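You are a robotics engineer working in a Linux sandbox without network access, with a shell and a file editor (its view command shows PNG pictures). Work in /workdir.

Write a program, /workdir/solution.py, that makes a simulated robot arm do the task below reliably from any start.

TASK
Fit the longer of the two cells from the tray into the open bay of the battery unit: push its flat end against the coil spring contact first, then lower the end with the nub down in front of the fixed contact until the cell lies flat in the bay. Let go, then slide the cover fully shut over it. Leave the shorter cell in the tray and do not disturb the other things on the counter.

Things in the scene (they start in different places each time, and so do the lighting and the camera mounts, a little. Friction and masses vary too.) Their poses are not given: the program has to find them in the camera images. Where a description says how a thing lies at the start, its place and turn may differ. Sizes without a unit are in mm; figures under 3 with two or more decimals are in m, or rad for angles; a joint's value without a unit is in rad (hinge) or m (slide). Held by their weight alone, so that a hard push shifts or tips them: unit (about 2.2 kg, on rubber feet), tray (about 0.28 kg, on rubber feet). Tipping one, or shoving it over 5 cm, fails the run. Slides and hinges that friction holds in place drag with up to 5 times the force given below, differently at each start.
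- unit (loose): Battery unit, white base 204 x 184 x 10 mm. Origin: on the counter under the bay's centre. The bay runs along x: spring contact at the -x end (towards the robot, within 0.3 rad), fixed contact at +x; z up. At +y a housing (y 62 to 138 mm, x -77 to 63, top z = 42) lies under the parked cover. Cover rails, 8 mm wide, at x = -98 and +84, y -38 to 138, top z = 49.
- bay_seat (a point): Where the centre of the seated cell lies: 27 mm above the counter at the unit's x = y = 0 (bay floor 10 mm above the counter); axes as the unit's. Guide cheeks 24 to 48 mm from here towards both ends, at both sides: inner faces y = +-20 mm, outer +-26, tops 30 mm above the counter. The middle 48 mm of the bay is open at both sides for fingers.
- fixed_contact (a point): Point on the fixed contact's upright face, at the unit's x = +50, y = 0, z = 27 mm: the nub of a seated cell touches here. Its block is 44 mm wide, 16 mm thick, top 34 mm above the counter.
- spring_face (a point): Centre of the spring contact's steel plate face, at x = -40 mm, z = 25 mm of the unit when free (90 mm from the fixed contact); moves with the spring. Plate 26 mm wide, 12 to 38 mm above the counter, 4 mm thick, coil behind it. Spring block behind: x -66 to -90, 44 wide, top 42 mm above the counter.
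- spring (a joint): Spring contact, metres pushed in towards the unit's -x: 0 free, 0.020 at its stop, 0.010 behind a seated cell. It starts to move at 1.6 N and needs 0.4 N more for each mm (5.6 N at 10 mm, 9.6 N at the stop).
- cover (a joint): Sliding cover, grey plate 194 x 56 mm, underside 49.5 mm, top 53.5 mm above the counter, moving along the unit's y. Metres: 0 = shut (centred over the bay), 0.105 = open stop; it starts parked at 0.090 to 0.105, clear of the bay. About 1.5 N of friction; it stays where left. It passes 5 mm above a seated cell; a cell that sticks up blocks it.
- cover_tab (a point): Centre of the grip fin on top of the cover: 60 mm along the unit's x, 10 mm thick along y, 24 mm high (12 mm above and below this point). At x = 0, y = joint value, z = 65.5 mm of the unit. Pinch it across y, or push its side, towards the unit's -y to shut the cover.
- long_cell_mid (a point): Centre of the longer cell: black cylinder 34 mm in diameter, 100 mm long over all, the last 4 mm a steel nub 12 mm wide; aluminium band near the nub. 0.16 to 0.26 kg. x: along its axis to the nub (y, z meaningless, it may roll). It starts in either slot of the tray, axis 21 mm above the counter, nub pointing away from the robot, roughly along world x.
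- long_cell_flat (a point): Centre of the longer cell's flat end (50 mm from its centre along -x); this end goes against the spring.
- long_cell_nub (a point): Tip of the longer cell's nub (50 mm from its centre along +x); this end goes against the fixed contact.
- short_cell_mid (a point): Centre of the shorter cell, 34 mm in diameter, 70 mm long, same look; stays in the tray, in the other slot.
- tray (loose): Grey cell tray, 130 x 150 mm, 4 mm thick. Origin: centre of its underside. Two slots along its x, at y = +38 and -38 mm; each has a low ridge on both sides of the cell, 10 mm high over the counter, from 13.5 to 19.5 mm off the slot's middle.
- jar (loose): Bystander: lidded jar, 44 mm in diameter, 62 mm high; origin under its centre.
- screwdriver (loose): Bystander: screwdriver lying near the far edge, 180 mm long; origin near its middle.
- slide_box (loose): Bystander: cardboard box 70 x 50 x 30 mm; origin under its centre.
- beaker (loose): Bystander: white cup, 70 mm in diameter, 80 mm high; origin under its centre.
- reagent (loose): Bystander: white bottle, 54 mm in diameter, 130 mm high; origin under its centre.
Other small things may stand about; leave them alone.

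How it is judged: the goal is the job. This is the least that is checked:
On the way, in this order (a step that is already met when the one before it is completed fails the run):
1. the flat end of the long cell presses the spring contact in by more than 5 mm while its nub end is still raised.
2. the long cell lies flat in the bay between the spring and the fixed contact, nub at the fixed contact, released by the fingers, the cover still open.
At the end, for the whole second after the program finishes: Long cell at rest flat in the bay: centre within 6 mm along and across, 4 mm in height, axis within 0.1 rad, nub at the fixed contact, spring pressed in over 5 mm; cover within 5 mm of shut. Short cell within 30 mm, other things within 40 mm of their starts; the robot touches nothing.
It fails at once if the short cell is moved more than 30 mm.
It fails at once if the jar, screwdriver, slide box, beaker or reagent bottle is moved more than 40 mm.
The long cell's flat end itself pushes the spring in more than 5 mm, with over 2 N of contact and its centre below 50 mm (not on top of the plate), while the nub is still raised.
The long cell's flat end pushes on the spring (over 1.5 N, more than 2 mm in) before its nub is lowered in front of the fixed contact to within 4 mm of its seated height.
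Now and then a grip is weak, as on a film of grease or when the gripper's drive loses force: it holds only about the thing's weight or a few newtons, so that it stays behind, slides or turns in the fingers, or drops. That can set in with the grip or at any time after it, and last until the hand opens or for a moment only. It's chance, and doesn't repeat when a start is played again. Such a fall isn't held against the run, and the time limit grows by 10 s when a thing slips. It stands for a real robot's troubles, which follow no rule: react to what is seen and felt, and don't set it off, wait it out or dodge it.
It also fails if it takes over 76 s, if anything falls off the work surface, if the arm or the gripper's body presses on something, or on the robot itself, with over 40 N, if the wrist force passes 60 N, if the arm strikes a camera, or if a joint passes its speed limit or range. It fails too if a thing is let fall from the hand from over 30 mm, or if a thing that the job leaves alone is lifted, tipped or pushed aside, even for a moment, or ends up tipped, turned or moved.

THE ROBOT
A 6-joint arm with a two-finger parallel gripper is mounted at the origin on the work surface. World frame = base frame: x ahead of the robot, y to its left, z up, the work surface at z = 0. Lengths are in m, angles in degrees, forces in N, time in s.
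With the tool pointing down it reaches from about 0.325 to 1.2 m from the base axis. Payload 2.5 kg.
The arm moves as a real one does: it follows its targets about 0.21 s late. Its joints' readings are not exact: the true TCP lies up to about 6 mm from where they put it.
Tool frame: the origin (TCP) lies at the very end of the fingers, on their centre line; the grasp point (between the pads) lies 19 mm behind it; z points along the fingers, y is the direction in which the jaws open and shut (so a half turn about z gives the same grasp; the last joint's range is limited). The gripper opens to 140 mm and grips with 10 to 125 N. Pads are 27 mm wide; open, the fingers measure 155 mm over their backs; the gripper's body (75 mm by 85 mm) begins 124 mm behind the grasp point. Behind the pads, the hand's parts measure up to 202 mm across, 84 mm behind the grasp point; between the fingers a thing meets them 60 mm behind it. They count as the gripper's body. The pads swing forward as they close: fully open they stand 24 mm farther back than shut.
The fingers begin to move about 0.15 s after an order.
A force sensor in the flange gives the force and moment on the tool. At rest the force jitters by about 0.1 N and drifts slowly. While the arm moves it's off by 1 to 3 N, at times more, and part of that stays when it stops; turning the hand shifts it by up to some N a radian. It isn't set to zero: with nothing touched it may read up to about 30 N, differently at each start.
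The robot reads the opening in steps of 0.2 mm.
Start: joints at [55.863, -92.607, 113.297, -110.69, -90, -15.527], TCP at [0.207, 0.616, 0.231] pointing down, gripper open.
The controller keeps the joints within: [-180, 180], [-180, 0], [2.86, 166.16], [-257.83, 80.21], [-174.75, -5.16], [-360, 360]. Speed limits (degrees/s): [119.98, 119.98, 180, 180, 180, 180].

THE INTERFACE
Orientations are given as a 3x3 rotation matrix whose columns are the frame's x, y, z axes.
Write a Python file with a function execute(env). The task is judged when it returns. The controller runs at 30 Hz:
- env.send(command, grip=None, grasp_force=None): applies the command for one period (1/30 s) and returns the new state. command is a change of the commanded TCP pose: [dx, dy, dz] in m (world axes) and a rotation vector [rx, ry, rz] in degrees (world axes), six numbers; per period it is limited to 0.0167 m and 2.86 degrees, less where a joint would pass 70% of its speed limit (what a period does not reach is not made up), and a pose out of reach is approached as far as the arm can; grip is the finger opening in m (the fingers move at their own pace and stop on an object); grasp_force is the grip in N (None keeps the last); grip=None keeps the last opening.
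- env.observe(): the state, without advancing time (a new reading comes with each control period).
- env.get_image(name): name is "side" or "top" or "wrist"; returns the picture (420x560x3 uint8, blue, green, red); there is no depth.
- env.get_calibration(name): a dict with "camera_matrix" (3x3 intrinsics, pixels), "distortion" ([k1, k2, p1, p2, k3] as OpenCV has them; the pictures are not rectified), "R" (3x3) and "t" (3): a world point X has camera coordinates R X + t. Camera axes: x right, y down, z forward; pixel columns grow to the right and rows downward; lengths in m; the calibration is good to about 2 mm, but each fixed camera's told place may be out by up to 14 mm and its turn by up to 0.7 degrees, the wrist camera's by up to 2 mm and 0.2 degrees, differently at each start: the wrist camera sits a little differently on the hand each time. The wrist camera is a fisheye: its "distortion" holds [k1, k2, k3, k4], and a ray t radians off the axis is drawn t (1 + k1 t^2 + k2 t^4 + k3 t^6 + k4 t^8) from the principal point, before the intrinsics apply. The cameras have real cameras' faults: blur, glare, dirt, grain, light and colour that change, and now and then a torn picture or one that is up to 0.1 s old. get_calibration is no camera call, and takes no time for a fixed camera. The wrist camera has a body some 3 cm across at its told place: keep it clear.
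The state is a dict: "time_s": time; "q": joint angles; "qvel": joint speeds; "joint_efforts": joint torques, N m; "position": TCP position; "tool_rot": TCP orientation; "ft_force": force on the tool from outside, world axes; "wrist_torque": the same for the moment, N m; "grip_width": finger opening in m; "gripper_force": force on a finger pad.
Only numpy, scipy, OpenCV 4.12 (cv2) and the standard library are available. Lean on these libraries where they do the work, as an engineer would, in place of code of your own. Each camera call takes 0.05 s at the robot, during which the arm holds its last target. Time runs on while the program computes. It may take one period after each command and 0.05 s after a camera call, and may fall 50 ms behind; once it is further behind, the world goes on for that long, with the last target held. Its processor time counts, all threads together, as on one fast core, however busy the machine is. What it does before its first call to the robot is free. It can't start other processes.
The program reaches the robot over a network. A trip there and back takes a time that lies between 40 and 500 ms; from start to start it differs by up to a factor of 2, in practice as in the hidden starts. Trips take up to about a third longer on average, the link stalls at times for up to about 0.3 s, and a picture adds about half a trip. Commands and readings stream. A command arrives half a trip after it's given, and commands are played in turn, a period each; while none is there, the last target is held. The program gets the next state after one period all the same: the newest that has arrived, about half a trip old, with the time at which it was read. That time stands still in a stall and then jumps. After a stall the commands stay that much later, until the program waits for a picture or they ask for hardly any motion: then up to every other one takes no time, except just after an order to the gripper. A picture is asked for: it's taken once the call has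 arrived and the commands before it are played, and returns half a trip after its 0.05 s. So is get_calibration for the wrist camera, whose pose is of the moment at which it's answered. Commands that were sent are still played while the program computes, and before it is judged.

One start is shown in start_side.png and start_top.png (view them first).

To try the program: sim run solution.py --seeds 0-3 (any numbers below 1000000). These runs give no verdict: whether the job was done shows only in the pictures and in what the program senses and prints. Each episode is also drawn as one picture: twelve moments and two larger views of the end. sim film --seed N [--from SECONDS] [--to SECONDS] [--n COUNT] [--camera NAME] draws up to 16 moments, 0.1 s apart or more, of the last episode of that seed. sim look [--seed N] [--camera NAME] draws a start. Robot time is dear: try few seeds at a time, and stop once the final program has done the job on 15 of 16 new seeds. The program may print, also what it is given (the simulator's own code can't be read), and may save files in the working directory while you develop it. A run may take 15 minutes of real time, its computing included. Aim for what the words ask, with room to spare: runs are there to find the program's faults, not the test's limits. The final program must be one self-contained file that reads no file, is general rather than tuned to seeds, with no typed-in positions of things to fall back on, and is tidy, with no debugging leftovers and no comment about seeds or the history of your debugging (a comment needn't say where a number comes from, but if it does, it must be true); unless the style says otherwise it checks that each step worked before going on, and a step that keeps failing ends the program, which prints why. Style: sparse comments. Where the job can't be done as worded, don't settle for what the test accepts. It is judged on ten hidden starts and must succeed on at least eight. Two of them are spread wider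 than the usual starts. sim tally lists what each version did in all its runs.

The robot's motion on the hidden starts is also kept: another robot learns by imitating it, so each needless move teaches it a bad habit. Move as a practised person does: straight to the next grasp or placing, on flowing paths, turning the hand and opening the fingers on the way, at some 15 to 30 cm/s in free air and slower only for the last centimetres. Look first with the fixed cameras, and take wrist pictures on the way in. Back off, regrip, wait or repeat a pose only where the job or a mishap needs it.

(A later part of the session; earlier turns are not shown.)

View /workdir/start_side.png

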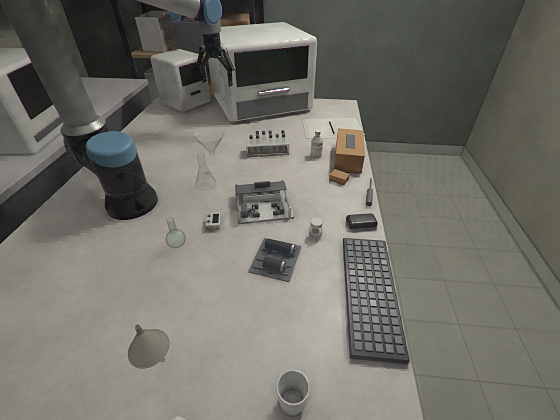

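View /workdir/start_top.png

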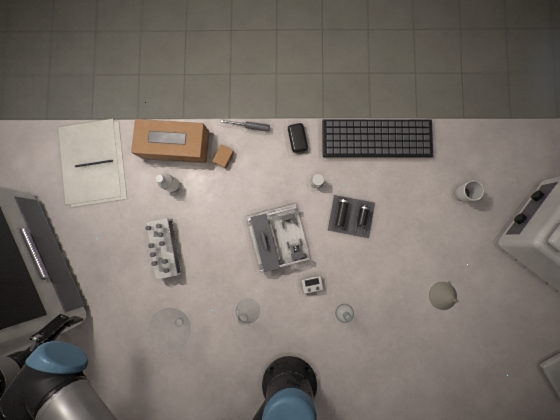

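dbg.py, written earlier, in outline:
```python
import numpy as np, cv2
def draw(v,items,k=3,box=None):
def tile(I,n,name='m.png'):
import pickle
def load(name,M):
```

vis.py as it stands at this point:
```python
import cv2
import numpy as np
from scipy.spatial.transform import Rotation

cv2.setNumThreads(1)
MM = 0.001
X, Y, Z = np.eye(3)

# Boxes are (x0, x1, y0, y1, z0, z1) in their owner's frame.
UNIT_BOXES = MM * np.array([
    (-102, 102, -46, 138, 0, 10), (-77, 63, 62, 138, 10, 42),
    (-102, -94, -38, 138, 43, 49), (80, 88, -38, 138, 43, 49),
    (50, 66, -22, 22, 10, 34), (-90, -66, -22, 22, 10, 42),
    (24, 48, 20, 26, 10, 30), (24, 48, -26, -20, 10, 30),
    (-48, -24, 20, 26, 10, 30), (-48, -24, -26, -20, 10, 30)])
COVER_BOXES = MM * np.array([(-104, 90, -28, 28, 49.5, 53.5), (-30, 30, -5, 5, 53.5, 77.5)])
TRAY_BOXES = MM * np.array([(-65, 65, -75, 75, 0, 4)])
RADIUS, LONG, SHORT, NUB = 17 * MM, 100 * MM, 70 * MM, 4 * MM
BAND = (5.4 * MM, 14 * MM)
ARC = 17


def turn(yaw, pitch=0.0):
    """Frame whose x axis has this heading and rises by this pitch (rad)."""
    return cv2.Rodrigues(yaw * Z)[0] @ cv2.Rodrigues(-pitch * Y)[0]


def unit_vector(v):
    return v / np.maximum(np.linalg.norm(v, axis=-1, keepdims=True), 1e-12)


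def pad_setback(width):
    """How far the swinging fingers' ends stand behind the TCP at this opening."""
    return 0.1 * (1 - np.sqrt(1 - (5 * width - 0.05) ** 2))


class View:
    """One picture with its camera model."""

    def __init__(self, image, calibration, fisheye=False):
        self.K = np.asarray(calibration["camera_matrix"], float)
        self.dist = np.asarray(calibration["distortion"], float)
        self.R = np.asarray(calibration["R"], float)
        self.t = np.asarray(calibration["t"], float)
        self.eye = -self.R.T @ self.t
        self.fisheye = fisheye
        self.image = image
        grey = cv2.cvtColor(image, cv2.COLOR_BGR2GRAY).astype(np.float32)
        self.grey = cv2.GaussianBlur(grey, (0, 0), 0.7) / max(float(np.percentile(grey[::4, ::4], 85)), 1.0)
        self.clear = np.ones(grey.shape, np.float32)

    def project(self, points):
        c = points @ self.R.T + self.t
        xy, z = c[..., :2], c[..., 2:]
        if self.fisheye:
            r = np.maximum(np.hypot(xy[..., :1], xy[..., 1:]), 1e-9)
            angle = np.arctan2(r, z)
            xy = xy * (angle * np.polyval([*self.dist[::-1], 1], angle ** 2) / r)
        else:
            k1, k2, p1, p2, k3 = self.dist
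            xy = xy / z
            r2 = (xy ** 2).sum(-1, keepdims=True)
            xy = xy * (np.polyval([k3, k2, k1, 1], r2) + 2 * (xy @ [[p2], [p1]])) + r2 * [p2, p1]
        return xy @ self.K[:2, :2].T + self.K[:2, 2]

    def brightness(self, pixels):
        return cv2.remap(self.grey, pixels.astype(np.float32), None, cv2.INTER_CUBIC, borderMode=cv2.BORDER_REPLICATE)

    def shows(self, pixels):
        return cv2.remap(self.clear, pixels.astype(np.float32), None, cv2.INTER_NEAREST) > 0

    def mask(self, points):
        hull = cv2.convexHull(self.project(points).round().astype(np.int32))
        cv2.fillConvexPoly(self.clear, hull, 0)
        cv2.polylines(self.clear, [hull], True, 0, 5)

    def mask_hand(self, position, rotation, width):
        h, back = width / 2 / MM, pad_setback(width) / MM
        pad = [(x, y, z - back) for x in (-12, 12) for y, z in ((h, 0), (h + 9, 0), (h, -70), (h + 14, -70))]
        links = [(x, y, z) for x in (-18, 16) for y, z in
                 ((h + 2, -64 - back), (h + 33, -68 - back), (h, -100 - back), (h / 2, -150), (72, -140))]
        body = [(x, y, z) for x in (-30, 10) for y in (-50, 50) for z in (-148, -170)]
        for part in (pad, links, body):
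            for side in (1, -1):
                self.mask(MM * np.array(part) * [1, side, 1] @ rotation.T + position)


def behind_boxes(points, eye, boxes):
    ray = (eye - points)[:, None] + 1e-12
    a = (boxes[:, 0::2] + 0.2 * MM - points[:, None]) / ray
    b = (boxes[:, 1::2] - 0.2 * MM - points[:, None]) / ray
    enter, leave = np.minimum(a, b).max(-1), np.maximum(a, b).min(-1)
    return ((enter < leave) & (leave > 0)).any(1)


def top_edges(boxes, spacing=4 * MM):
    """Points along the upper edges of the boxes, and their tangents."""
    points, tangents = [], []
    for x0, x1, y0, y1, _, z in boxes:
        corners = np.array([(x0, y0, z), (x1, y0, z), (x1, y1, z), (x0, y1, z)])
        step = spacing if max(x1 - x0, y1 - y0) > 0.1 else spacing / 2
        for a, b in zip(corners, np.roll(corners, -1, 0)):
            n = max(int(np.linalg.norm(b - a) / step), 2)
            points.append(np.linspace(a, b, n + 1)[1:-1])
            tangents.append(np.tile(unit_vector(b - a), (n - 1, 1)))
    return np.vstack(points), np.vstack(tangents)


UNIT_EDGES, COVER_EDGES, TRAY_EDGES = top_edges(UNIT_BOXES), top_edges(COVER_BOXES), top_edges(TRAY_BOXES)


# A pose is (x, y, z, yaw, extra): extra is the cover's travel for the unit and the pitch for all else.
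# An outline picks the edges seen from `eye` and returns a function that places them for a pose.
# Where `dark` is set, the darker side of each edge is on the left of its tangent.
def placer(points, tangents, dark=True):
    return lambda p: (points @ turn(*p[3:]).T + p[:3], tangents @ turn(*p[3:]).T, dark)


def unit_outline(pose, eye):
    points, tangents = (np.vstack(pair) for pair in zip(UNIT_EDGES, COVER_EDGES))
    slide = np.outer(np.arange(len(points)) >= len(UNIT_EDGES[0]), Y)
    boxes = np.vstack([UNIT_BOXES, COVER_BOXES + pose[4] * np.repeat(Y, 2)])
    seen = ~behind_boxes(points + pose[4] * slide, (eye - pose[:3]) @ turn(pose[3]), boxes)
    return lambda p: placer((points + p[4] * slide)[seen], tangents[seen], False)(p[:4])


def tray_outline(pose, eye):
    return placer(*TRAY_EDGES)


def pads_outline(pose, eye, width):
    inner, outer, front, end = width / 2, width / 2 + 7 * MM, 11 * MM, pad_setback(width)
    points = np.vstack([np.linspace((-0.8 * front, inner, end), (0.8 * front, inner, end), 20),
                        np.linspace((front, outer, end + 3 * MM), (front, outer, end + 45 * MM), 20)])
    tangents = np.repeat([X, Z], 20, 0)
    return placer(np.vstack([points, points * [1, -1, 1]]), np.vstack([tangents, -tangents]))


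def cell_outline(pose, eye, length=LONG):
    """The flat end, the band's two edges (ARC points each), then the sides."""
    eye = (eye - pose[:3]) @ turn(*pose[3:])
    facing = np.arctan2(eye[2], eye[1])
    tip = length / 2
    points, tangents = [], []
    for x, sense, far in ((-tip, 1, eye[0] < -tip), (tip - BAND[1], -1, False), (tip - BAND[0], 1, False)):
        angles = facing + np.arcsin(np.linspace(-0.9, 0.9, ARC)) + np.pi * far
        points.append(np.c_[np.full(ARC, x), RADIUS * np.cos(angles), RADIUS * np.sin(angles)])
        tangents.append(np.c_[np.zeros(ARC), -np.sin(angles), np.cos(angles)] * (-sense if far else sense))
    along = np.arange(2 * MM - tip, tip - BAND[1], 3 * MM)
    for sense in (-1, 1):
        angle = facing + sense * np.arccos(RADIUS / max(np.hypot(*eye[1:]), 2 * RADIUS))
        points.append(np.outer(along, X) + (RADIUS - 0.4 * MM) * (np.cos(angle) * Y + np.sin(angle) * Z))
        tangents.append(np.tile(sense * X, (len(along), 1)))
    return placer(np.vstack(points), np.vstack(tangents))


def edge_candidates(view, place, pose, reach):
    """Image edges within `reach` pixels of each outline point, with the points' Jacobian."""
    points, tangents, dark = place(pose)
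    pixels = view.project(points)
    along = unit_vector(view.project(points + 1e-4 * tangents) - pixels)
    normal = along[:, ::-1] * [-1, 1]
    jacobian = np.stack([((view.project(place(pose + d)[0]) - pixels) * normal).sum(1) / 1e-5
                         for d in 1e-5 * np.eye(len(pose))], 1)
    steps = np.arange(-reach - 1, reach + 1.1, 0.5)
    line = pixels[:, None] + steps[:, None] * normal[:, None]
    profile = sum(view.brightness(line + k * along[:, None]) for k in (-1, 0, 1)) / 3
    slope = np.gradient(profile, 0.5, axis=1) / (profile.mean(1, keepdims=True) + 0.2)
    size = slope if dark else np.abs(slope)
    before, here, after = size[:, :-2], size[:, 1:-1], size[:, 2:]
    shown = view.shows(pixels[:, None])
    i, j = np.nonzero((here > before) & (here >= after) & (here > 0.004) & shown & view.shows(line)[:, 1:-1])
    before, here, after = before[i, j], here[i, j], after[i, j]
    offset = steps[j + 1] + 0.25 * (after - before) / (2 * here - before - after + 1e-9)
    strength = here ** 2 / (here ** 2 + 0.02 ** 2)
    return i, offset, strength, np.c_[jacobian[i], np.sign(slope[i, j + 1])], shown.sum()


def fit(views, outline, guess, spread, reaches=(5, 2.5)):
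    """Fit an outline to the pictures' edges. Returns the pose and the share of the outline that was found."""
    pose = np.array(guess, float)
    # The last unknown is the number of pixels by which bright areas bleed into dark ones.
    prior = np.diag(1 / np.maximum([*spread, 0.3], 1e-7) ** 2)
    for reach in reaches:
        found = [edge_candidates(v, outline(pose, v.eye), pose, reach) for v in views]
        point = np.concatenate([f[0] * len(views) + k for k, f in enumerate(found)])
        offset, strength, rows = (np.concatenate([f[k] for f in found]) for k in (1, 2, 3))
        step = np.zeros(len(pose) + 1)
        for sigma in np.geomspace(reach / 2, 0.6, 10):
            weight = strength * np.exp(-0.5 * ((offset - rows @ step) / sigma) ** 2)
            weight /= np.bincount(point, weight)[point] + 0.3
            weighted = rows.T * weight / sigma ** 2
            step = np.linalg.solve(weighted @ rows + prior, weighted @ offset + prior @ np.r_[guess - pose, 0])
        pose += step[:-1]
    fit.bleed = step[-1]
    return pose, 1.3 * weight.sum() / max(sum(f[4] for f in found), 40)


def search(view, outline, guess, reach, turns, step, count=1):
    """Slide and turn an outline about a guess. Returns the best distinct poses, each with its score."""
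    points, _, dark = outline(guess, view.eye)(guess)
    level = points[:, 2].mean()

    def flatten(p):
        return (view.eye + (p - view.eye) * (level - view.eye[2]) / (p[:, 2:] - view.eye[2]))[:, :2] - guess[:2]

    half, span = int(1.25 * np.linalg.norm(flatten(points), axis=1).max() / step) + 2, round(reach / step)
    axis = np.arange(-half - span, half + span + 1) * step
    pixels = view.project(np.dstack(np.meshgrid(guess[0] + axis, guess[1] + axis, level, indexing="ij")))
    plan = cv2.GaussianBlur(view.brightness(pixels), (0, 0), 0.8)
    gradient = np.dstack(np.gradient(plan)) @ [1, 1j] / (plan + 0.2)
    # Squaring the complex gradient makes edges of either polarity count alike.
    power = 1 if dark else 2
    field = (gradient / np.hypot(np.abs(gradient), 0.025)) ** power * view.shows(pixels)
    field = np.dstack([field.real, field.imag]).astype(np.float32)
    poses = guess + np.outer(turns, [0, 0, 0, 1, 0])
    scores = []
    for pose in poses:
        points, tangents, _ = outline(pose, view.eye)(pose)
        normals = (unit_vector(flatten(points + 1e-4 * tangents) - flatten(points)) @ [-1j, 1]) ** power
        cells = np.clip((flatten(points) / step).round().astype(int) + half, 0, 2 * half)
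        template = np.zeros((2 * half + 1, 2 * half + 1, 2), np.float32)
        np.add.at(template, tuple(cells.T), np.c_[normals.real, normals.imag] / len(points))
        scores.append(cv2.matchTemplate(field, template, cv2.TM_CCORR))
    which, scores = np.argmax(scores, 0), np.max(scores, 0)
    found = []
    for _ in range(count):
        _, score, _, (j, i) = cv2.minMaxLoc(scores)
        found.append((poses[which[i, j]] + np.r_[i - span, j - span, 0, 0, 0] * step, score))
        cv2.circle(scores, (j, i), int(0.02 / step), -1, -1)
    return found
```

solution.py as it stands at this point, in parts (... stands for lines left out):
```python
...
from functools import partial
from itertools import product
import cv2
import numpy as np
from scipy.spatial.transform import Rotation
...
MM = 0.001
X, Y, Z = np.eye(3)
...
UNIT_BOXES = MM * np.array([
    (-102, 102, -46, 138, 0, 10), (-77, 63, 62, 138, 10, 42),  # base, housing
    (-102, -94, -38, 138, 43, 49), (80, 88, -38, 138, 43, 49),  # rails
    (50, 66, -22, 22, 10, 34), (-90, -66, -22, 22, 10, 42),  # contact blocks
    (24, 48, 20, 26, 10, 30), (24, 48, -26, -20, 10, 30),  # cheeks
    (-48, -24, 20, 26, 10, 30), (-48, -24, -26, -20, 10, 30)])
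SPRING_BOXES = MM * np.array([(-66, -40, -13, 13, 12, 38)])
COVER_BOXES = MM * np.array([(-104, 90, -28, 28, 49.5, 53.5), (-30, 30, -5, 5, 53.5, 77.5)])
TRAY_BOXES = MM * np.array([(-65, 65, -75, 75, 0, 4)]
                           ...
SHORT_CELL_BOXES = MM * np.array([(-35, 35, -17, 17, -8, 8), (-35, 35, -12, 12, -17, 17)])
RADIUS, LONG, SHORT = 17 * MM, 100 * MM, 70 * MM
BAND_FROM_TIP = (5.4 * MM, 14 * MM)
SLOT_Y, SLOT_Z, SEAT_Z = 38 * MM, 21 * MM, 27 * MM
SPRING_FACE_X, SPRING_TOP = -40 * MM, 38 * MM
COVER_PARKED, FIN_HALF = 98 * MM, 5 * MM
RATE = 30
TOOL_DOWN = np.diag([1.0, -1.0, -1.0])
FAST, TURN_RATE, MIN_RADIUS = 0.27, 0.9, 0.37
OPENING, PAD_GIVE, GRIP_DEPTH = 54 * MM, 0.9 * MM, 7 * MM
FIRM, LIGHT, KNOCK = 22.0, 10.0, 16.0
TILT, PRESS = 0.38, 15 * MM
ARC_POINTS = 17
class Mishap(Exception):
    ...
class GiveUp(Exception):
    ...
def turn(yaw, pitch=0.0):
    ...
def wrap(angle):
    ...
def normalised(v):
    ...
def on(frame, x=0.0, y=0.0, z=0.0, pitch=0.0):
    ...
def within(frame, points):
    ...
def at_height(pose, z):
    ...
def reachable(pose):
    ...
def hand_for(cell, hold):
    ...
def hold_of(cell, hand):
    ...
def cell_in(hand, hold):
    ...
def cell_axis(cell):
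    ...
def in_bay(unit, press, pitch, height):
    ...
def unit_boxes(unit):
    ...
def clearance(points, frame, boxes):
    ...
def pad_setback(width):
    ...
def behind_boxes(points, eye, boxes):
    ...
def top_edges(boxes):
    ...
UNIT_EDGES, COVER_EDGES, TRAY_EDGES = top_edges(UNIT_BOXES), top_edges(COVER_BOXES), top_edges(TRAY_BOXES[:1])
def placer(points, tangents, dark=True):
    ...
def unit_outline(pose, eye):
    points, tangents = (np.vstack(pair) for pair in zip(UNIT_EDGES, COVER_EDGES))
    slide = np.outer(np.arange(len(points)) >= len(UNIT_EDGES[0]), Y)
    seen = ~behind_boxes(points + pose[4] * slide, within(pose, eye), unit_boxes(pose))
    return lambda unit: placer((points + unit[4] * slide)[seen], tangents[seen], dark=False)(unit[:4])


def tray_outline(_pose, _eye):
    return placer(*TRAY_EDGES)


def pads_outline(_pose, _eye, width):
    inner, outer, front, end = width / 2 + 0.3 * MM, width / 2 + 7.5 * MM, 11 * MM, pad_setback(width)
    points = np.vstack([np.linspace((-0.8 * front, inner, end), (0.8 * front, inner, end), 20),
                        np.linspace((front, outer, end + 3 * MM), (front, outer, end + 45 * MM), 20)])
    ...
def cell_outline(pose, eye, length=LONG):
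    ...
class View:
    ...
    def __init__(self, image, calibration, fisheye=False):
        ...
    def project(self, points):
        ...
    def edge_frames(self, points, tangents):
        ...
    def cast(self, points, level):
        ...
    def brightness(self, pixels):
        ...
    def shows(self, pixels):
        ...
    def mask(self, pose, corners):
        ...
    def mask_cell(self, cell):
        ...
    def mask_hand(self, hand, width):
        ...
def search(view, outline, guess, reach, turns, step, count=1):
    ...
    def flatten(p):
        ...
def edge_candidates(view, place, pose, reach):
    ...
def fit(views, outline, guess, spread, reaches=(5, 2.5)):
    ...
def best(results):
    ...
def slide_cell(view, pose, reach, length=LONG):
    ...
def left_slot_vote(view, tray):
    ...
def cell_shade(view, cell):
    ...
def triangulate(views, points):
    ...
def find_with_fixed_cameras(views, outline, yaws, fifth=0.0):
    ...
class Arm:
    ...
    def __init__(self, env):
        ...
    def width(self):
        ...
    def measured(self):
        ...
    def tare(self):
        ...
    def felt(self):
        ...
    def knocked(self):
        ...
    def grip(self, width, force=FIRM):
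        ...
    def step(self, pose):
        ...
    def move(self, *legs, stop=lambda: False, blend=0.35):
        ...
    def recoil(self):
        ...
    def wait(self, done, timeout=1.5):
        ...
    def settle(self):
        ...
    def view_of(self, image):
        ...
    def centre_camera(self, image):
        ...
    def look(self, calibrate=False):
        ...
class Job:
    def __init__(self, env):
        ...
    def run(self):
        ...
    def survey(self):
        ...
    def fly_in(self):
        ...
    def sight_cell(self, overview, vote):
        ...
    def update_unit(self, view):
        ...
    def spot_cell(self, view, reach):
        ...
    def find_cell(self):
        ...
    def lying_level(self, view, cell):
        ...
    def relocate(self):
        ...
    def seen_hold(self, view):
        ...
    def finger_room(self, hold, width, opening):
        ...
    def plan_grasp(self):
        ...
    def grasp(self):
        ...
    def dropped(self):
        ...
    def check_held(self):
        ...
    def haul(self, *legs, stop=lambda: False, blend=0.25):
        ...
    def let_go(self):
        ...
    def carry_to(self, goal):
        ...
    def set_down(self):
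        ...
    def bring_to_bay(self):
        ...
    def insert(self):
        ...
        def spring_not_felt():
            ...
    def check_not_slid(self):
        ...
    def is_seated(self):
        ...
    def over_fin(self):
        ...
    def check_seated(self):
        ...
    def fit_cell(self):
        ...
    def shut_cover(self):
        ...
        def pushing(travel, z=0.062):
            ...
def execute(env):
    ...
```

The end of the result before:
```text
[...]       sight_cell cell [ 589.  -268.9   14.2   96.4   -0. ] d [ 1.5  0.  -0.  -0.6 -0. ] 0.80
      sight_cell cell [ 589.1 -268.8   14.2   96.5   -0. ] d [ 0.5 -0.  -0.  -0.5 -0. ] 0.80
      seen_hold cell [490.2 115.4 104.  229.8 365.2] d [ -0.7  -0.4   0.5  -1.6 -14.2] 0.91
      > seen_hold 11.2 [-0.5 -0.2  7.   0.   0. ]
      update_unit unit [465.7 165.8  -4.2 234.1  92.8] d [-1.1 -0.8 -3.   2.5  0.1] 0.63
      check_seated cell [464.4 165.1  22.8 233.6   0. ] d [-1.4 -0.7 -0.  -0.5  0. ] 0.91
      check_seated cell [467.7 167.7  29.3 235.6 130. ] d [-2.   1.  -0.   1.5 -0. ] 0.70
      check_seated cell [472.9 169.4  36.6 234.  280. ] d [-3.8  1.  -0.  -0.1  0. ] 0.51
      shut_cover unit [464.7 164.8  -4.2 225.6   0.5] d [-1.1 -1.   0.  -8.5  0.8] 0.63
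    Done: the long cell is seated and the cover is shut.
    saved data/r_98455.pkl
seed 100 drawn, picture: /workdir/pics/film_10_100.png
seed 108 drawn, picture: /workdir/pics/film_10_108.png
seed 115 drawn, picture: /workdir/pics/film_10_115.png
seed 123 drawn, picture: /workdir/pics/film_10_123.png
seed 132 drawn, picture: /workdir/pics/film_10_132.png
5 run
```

```bash
cd /workdir; python3 -c "
import solution as S; from dbg import *
D=[load(f'b_{s}',S) for s in (108,100,115,123)]
tile([trace(d[0],7,22) for d in D],1,'m2.png')
for l in D[0][0]:
    if 7.8<l[2]['time_s']<9.3: print(round(l[2]['time_s'],2),l[1],l[2]['grip_width'],l[2]['gripper_force'])
q=np.array([l[2]['q'] for l in load('b_132',S)[0]]);print(q.min(0),q.max(0))
"
```

View /workdir/m2.png

```text
7.82 None 0.054064 0.0
7.85 None 0.054064 0.0
7.88 None 0.054064 0.0
7.92 None 0.054064 0.0
7.95 None 0.054064 0.0
7.98 None 0.054064 0.0
8.02 None 0.054064 0.0
8.05 None 0.054064 0.0
8.08 0.024 0.054064 0.0
8.12 None 0.054064 0.0
8.15 None 0.054064 0.0
8.18 None 0.054064 0.0
8.22 None 0.054064 0.0
8.25 None 0.054064 0.0
8.28 None 0.054064 0.0
8.32 None 0.053072 0.0
8.34 None 0.048112 0.0
8.38 None 0.037944 9.203775823116302
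8.42 None 0.037200000000000004 22.257387042045593
8.45 None 0.037200000000000004 22.190357744693756
8.48 None 0.037200000000000004 22.17398375272751
8.51 None 0.037200000000000004 22.174805402755737
8.55 None 0.037200000000000004 22.179989218711853
8.58 None 0.037200000000000004 22.18325972557068
8.62 None 0.037200000000000004 22.186979949474335
8.65 None 0.037200000000000004 22.189128398895264
8.68 None 0.037200000000000004 22.19141811132431
8.72 None 0.037200000000000004 22.1931329369545
8.75 None 0.037200000000000004 22.19266802072525
8.78 None 0.037200000000000004 22.194254994392395
8.82 None 0.037200000000000004 22.194364964962006
8.85 None 0.037200000000000004 22.19525545835495
8.88 None 0.037200000000000004 22.196163833141327
8.92 None 0.037200000000000004 22.19653308391571
8.95 None 0.037200000000000004 22.1956667304039
8.98 None 0.037200000000000004 22.19659298658371
9.02 None 0.037200000000000004 22.196563482284546
9.05 None 0.037200000000000004 22.197266221046448
9.07 None 0.037200000000000004 22.195807099342346
9.11 None 0.037200000000000004 22.19576060771942
9.15 None 0.037200000000000004 22.19628095626831
9.18 None 0.037200000000000004 22.195873260498047
9.21 None 0.037200000000000004 22.19608426094055
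9.25 None 0.037200000000000004 22.19585359096527
9.28 0.054 0.037200000000000004 22.196010947227478
[ -40.13 -121.31  113.3  -162.3   -90.02  -45.65] [  55.86  -79.42  155.17 -100.47  -80.02   -4.24]
```

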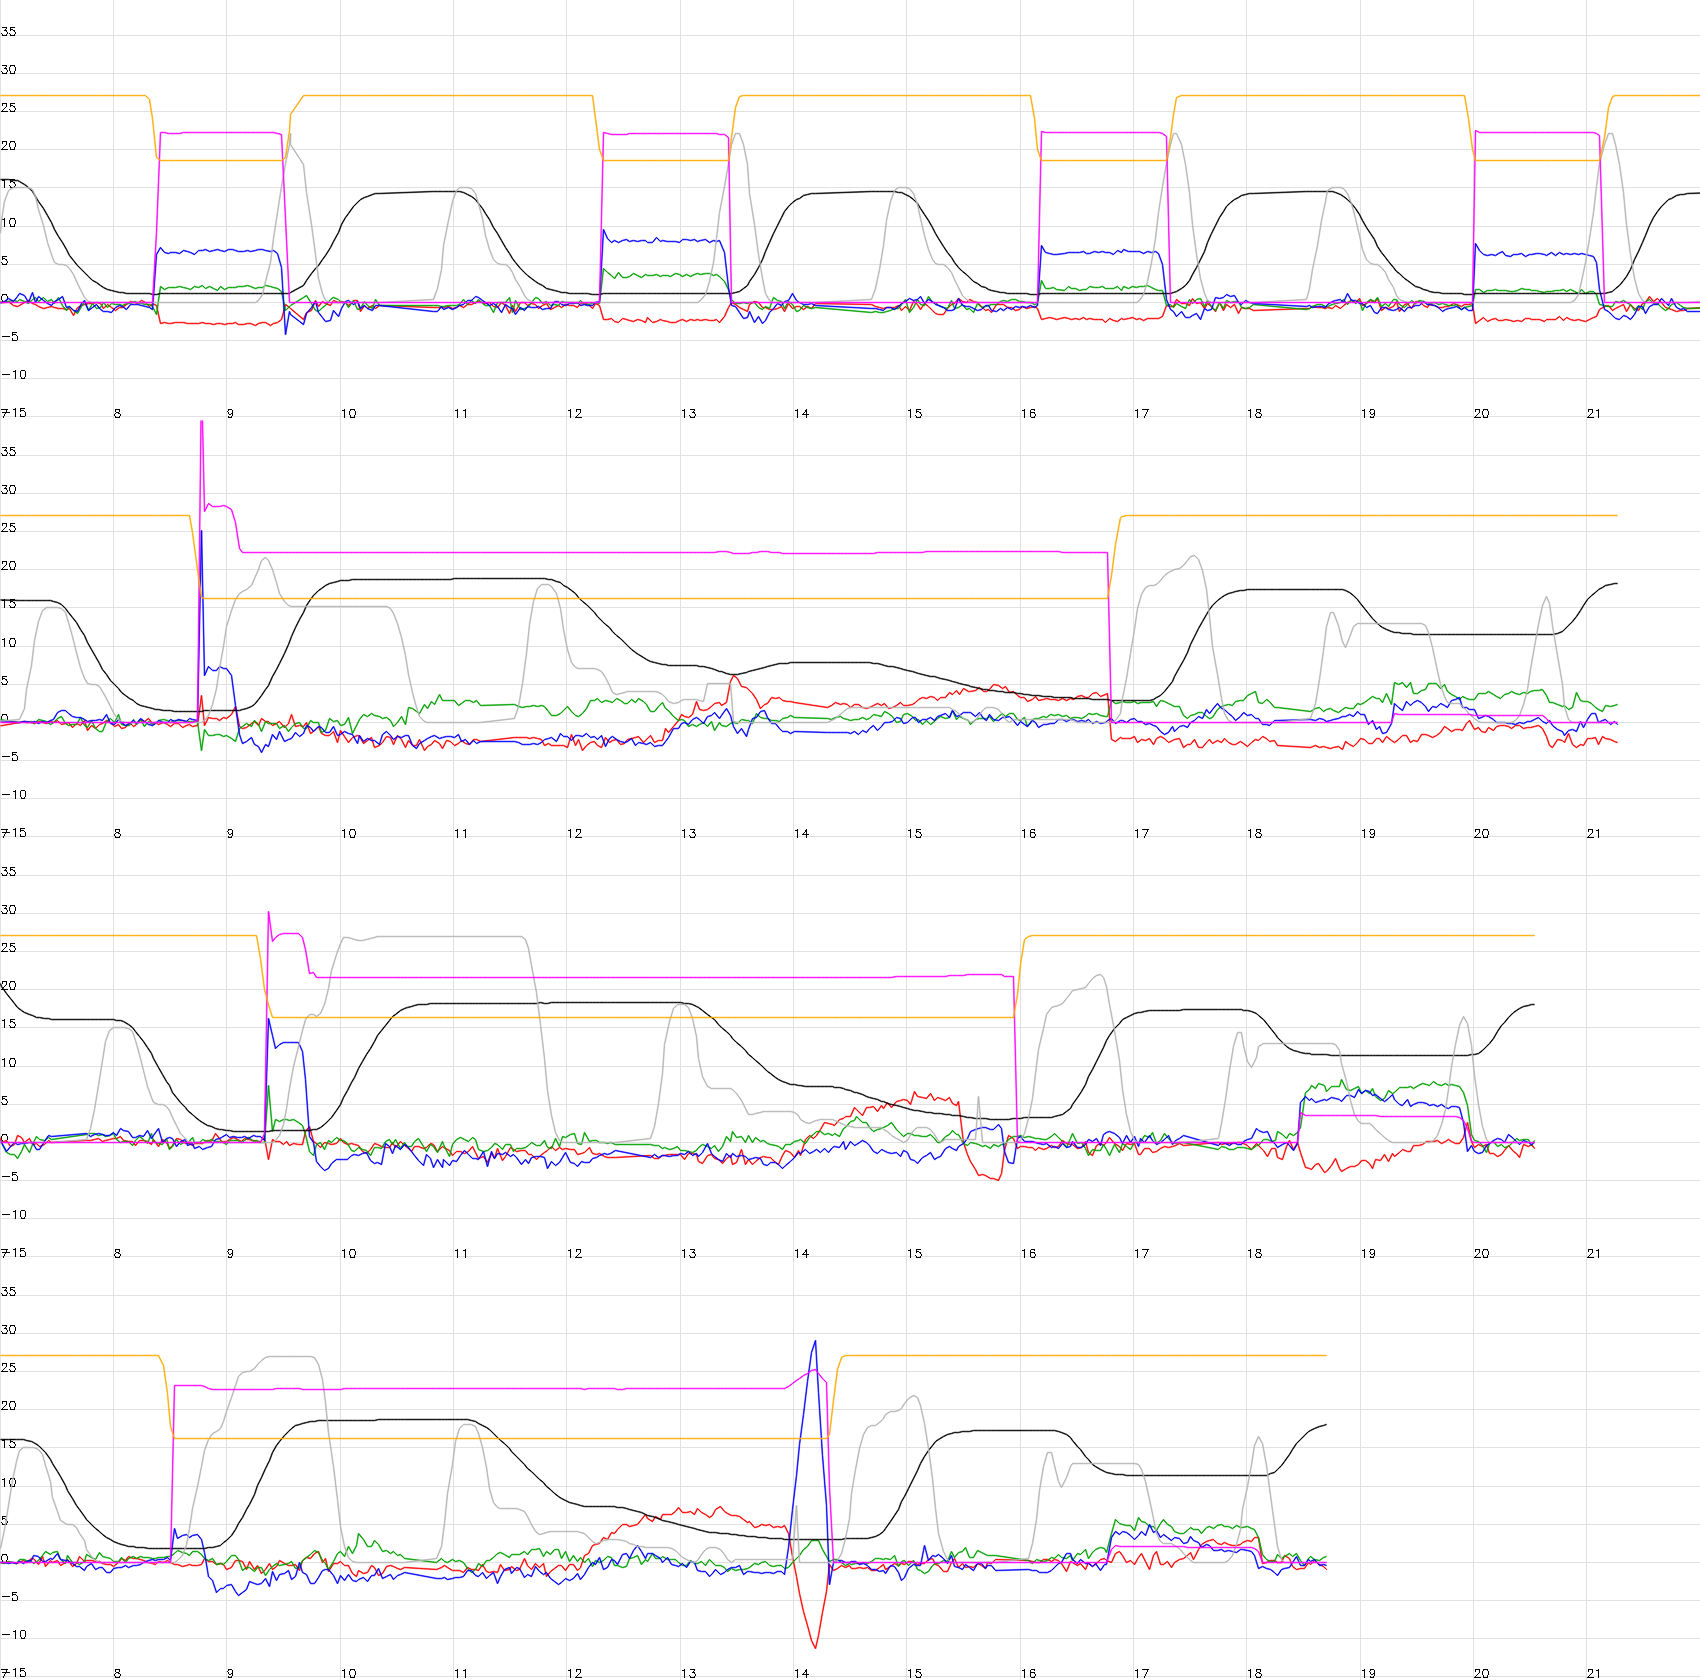

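```bash
cd /workdir; python3 - <<'E'
s=open('solution.py').read()
s=s.replace('''def tray_outline(_pose, _eye):
    return placer(*TRAY_EDGES)
''','''def tray_outline(pose, eye):
    """A side that faces the eye is outlined by its lower edge."""
    points, tangents = TRAY_EDGES
    faces_eye = (np.cross(tangents, Z) * (within(pose, eye) - points)).sum(1, keepdims=True) > 0
    return placer(np.where(faces_eye, points * [1, 1, 0], points), tangents)
''')
open('solution.py','w').write(s)
E
cat > t8.py <<'E'
import solution as S
from solution import *; from dbg import *
import sys
def coarse(V):
    us,_=find_with_fixed_cameras(V[:2], unit_outline, np.linspace(-0.6, 0.6, 17), COVER_PARKED)
    ts,_=find_with_fixed_cameras(V[:2], tray_outline, np.linspace(-1.5, 1.5, 35))
    tu=np.linspace(-.09,.09,5)
    u=fit([V[2]],unit_outline,search(V[2],unit_outline,np.mean(us,0),.04,tu,.0025)[0][0],(5,5,3,30,8),(8,4,2.5))[0]
    t=fit([V[2]],tray_outline,search(V[2],tray_outline,np.mean(ts,0),.04,tu,.0025)[0][0],(5,5,1,30,0))[0]
    return u,t
if __name__=='__main__':
  for n in sys.argv[1:]:
    log,V=load(n,S); u,t=coarse(V)
    t=fit(V[2:4],tray_outline,t,(5,5,5,30,0),(8,4,2.5))[0]
    sl=np.copysign(.038,left_slot_vote(V[2],t))
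    c=fit(V[2:4],cell_outline,slide_cell(V[3],on(t,y=sl,z=.021),.02)[0],(4,3,4,5,0))[0]
    print(n,'tray z %.1f cell z %.1f unit1 z %.1f'%(t[2]*1e3,c[2]*1e3-21,u[2]*1e3))
    if n=='b_108': continue
    V[4].mask_cell(cell_in(V[4].hand,np.array([0,0,.007,0,0])))
    V[-2].mask_cell(on(u,z=.027))
    j=fit([V[2],V[4]],unit_outline,u,(3,3,2,5,3),(6,3,2))[0]
    r=lambda p:hold_of(p,np.r_[j[:4],0])[:4]*1e3
    print('   joint z %.1f'%(j[2]*1e3),*[f'v{k} {r(fit([V[k]],unit_outline,j,(3,3,0,1,3),(4,2))[0])[:2]}' for k in (2,4,-2,-1)],'v3+v4',r(fit([V[4],V[-2]],unit_outline,j,(3,3,3,5,3),(4,2))[0]))
    St=[l[2] for l in log if V[4].s['time_s']<l[2]['time_s']<V[-2].s['time_s'] and l[2]['gripper_force']>10]
    F=np.array([(s['ft_force']-V[4].s['ft_force'])@turn(j[3]) for s in St]); pit=np.array([np.arcsin(s['tool_rot'][2,0]) for s in St])
    fl=within(j,np.array([s['position']+s['tool_rot']@[-.05,0,-.007] for s in St]))*1e3
    pr=-40-(fl[:,0]-(38-fl[:,2])*np.tan(pit))
    m=(pit>.3)&(pr>-5)&(pr<6)&(fl[:,2]<40); k=np.nonzero(m)[0]; kk=k[np.argmax(F[k+1,0]-F[k,0])]
    e=np.nonzero((pit<.01)&(F[:,2]>7))[0]
    print('   spring onset',pr[kk:kk+2],'floor touch',fl[e[:1],2]-27,'min',round(fl[pit<.01,2].min()-27,1),'Fmax',F[:,2].max().round())
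E
python3 t8.py a_0 a_1 a_2 b_100 b_108 b_115 b_123 b_132
cat > fk.py <<'E'
import numpy as np,pickle
from scipy.optimize import least_squares
from solution import turn,TOOL_DOWN
np.set_printoptions(precision=3,suppress=True)
S=[l[2] for n in('b_132','b_100') for l in pickle.load(open(f'data/{n}.pkl','rb'))[0][::10]]
def fk(q,p):
    T=np.diag([-1.,-1,1,1])
    for th,d,a,al in zip(np.radians(q),[p[0],0,0,p[3],p[4],p[5]],[0,-p[1],-p[2],0,0,0],[np.pi/2,0,0,np.pi/2,-np.pi/2,0]):
        c,s,ca,sa=np.cos(th),np.sin(th),np.cos(al),np.sin(al)
        T=T@np.array([[c,-s*ca,s*sa,a*c],[s,c*ca,-c*sa,a*s],[0,sa,ca,d],[0,0,0,1]])
    return T
r=least_squares(lambda p:np.concatenate([fk(s['q'],p)[:3,3]-s['position'] for s in S]),[.18,.61,.57,.17,.12,.36]);p=r.x;print(p,np.abs(r.fun).max())
for tilt in (0,.25,.38):
  for x in (.5,.46,.44,.42,.4,.38,.325):
    o=[]
    for z in (.035,.1):
      q=least_squares(lambda q:np.r_[fk(q,p)[:3,3]-[x,0,z],(fk(q,p)[:3,:3]-turn(0,tilt)@TOOL_DOWN).ravel()],[-25,-90,150,-150,-90,-25]);o+=[q.x.round(),round(q.cost,6)]
    print(tilt,x,*o)
E
python3 fk.py
```

```text
a_0 tray z -4.0 cell z -5.6 unit1 z -7.5
   joint z -5.5 v2 [-0.26  0.23] v4 [ 0.57 -0.16] v-2 [-0.47  1.97] v-1 [1.87 0.12] v3+v4 [ 0.43 -0.85  2.09 -0.14]
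   spring onset [-2.75 -1.15] floor touch [] min -0.8 Fmax 5.0
a_1 tray z -3.9 cell z -5.4 unit1 z -4.3
   joint z -4.4 v2 [0.28 1.01] v4 [-0.27 -0.42] v-2 [-1.26  0.78] v-1 [0.64 0.02] v3+v4 [-1.05  0.16  2.09 -0.56]
   spring onset [-0.68  0.27] floor touch [-0.67] min -0.9 Fmax 28.0
a_2 tray z -1.0 cell z -3.2 unit1 z -4.5
   joint z -4.7 v2 [-0.05 -0.15] v4 [0.07 0.13] v-2 [-0.48 -1.34] v-1 [0.75 0.65] v3+v4 [-0.25 -0.72  0.97  0.27]
   spring onset [-1.44 -0.2 ] floor touch [0.2] min -0.2 Fmax 42.0
b_100 tray z -6.3 cell z -10.0 unit1 z -4.1
   joint z -4.6 v2 [-0.25  0.21] v4 [ 0.24 -0.52] v-2 [-0.75 -1.39] v-1 [ 1.99 -0.47] v3+v4 [-0.29 -1.19  1.04  2.36]
   spring onset [-1.46 -0.2 ] floor touch [] min -0.7 Fmax 4.0
b_108 tray z -6.8 cell z -8.5 unit1 z -4.8
b_115 tray z -5.6 cell z -7.5 unit1 z -6.8
   joint z -5.4 v2 [0.46 1.27] v4 [-0.49 -0.44] v-2 [-1.8  -0.59] v-1 [-0.01 -0.88] v3+v4 [-1.2  -0.42  1.26 -2.7 ]
   spring onset [0.02 1.5 ] floor touch [] min 0.3 Fmax 4.0
b_123 tray z -3.9 cell z -3.6 unit1 z -4.7
   joint z -5.8 v2 [0.14 0.14] v4 [-0.02 -0.49] v-2 [-1.03  0.05] v-1 [-1.33  1.32] v3+v4 [-0.87  0.15  3.48  0.53]
   spring onset [-2.18 -0.91] floor touch [0.75] min 0.5 Fmax 31.0
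b_132 tray z -5.1 cell z -7.2 unit1 z -1.2
   joint z -4.1 v2 [0.75 1.56] v4 [-0.51  0.06] v-2 [-1.57 -1.18] v-1 [ 0.04 -0.27] v3+v4 [-1.46 -0.64  2.27 -3.56]
   spring onset [-0.2   1.05] floor touch [] min -1.1 Fmax 4.0
[0.181 0.613 0.571 0.174 0.12  0.36 ] 4.424155486404402e-12
0 0.5 [ -20.  -96.  140. -134.  -90. -110.] 0.0 [ -20. -102.  136. -124.  -90. -110.] 0.0
0 0.46 [ -22. -101.  143. -133.  -90. -112.] 0.0 [ -22. -107.  139. -123.  -90. -112.] 0.0
0 0.44 [ -23. -103.  145. -132.  -90. -113.] 0.0 [ -23. -109.  141. -122.  -90. -113.] 0.0
0 0.42 [ -24. -106.  147. -131.  -90. -114.] 0.0 [ -24. -112.  142. -120.  -90. -114.] 0.0
0 0.4 [ -26. -109.  149. -130.  -90. -116.] 0.0 [ -26. -115.  144. -119.  -90. -116.] 0.0
0 0.38 [ -27. -112.  150. -128.  -90. -117.] 0.0 [ -27. -118.  145. -117.  -90. -117.] 0.0
0 0.325 [ -32. -123.  155. -122.  -90. -122.] 0.0 [ -32. -128.  149. -111.  -90. -122.] 0.0
0.25 0.5 [ -25. -102.  150. -151.  -84. -114.] 0.0 [ -25. -110.  146. -139.  -84. -114.] 0.0
0.25 0.46 [ -28. -108.  153. -148.  -83. -117.] 0.0 [ -28. -116.  149. -135.  -83. -117.] 0.0
0.25 0.44 [ -30. -112.  155. -146.  -83. -119.] 0.0 [ -30. -120.  150. -133.  -83. -119.] 0.0
0.25 0.42 [ -32. -116.  157. -143.  -83. -121.] 0.0 [ -32. -124.  152. -130.  -83. -121.] 0.0
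0.25 0.4 [ -34. -121.  158. -140.  -82. -123.] 0.0 [ -34. -128.  153. -127.  -82. -123.] 0.0
0.25 0.38 [ -37. -126.  160. -135.  -81. -126.] 0.0 [ -37. -133.  154. -123.  -81. -126.] 0.0
0.25 0.325 [ -48. -146.  162. -116.  -79. -137.] 0.0 [ -48. -149.  156. -106.  -79. -137.] 0.0
0.38 0.5 [ -28. -104.  155. -161.  -80. -117.] 0.0 [ -28. -113.  151. -147.  -80. -117.] 0.0
0.38 0.46 [ -32. -111.  159. -156.  -79. -120.] 0.0 [ -32. -121.  154. -141.  -79. -120.] 0.0
0.38 0.44 [ -35. -116.  160. -153.  -78. -123.] 0.0 [ -35. -126.  155. -138.  -78. -123.] 0.0
0.38 0.42 [ -37. -122.  162. -148.  -77. -125.] 0.0 [ -37. -131.  156. -133.  -77. -125.] 0.0
0.38 0.4 [ -41. -129.  163. -141.  -76. -129.] 0.0 [ -41. -137.  157. -127.  -76. -129.] 0.0
0.38 0.38 [ -45. -137.  164. -133.  -75. -133.] 0.0 [ -45. -144.  158. -120.  -75. -133.] 0.0
0.38 0.325 [ -65. -171.  164.  -92.  -70. -154.] 0.0 [ -65. -168.  157.  -89.  -70. -154.] 0.0
```

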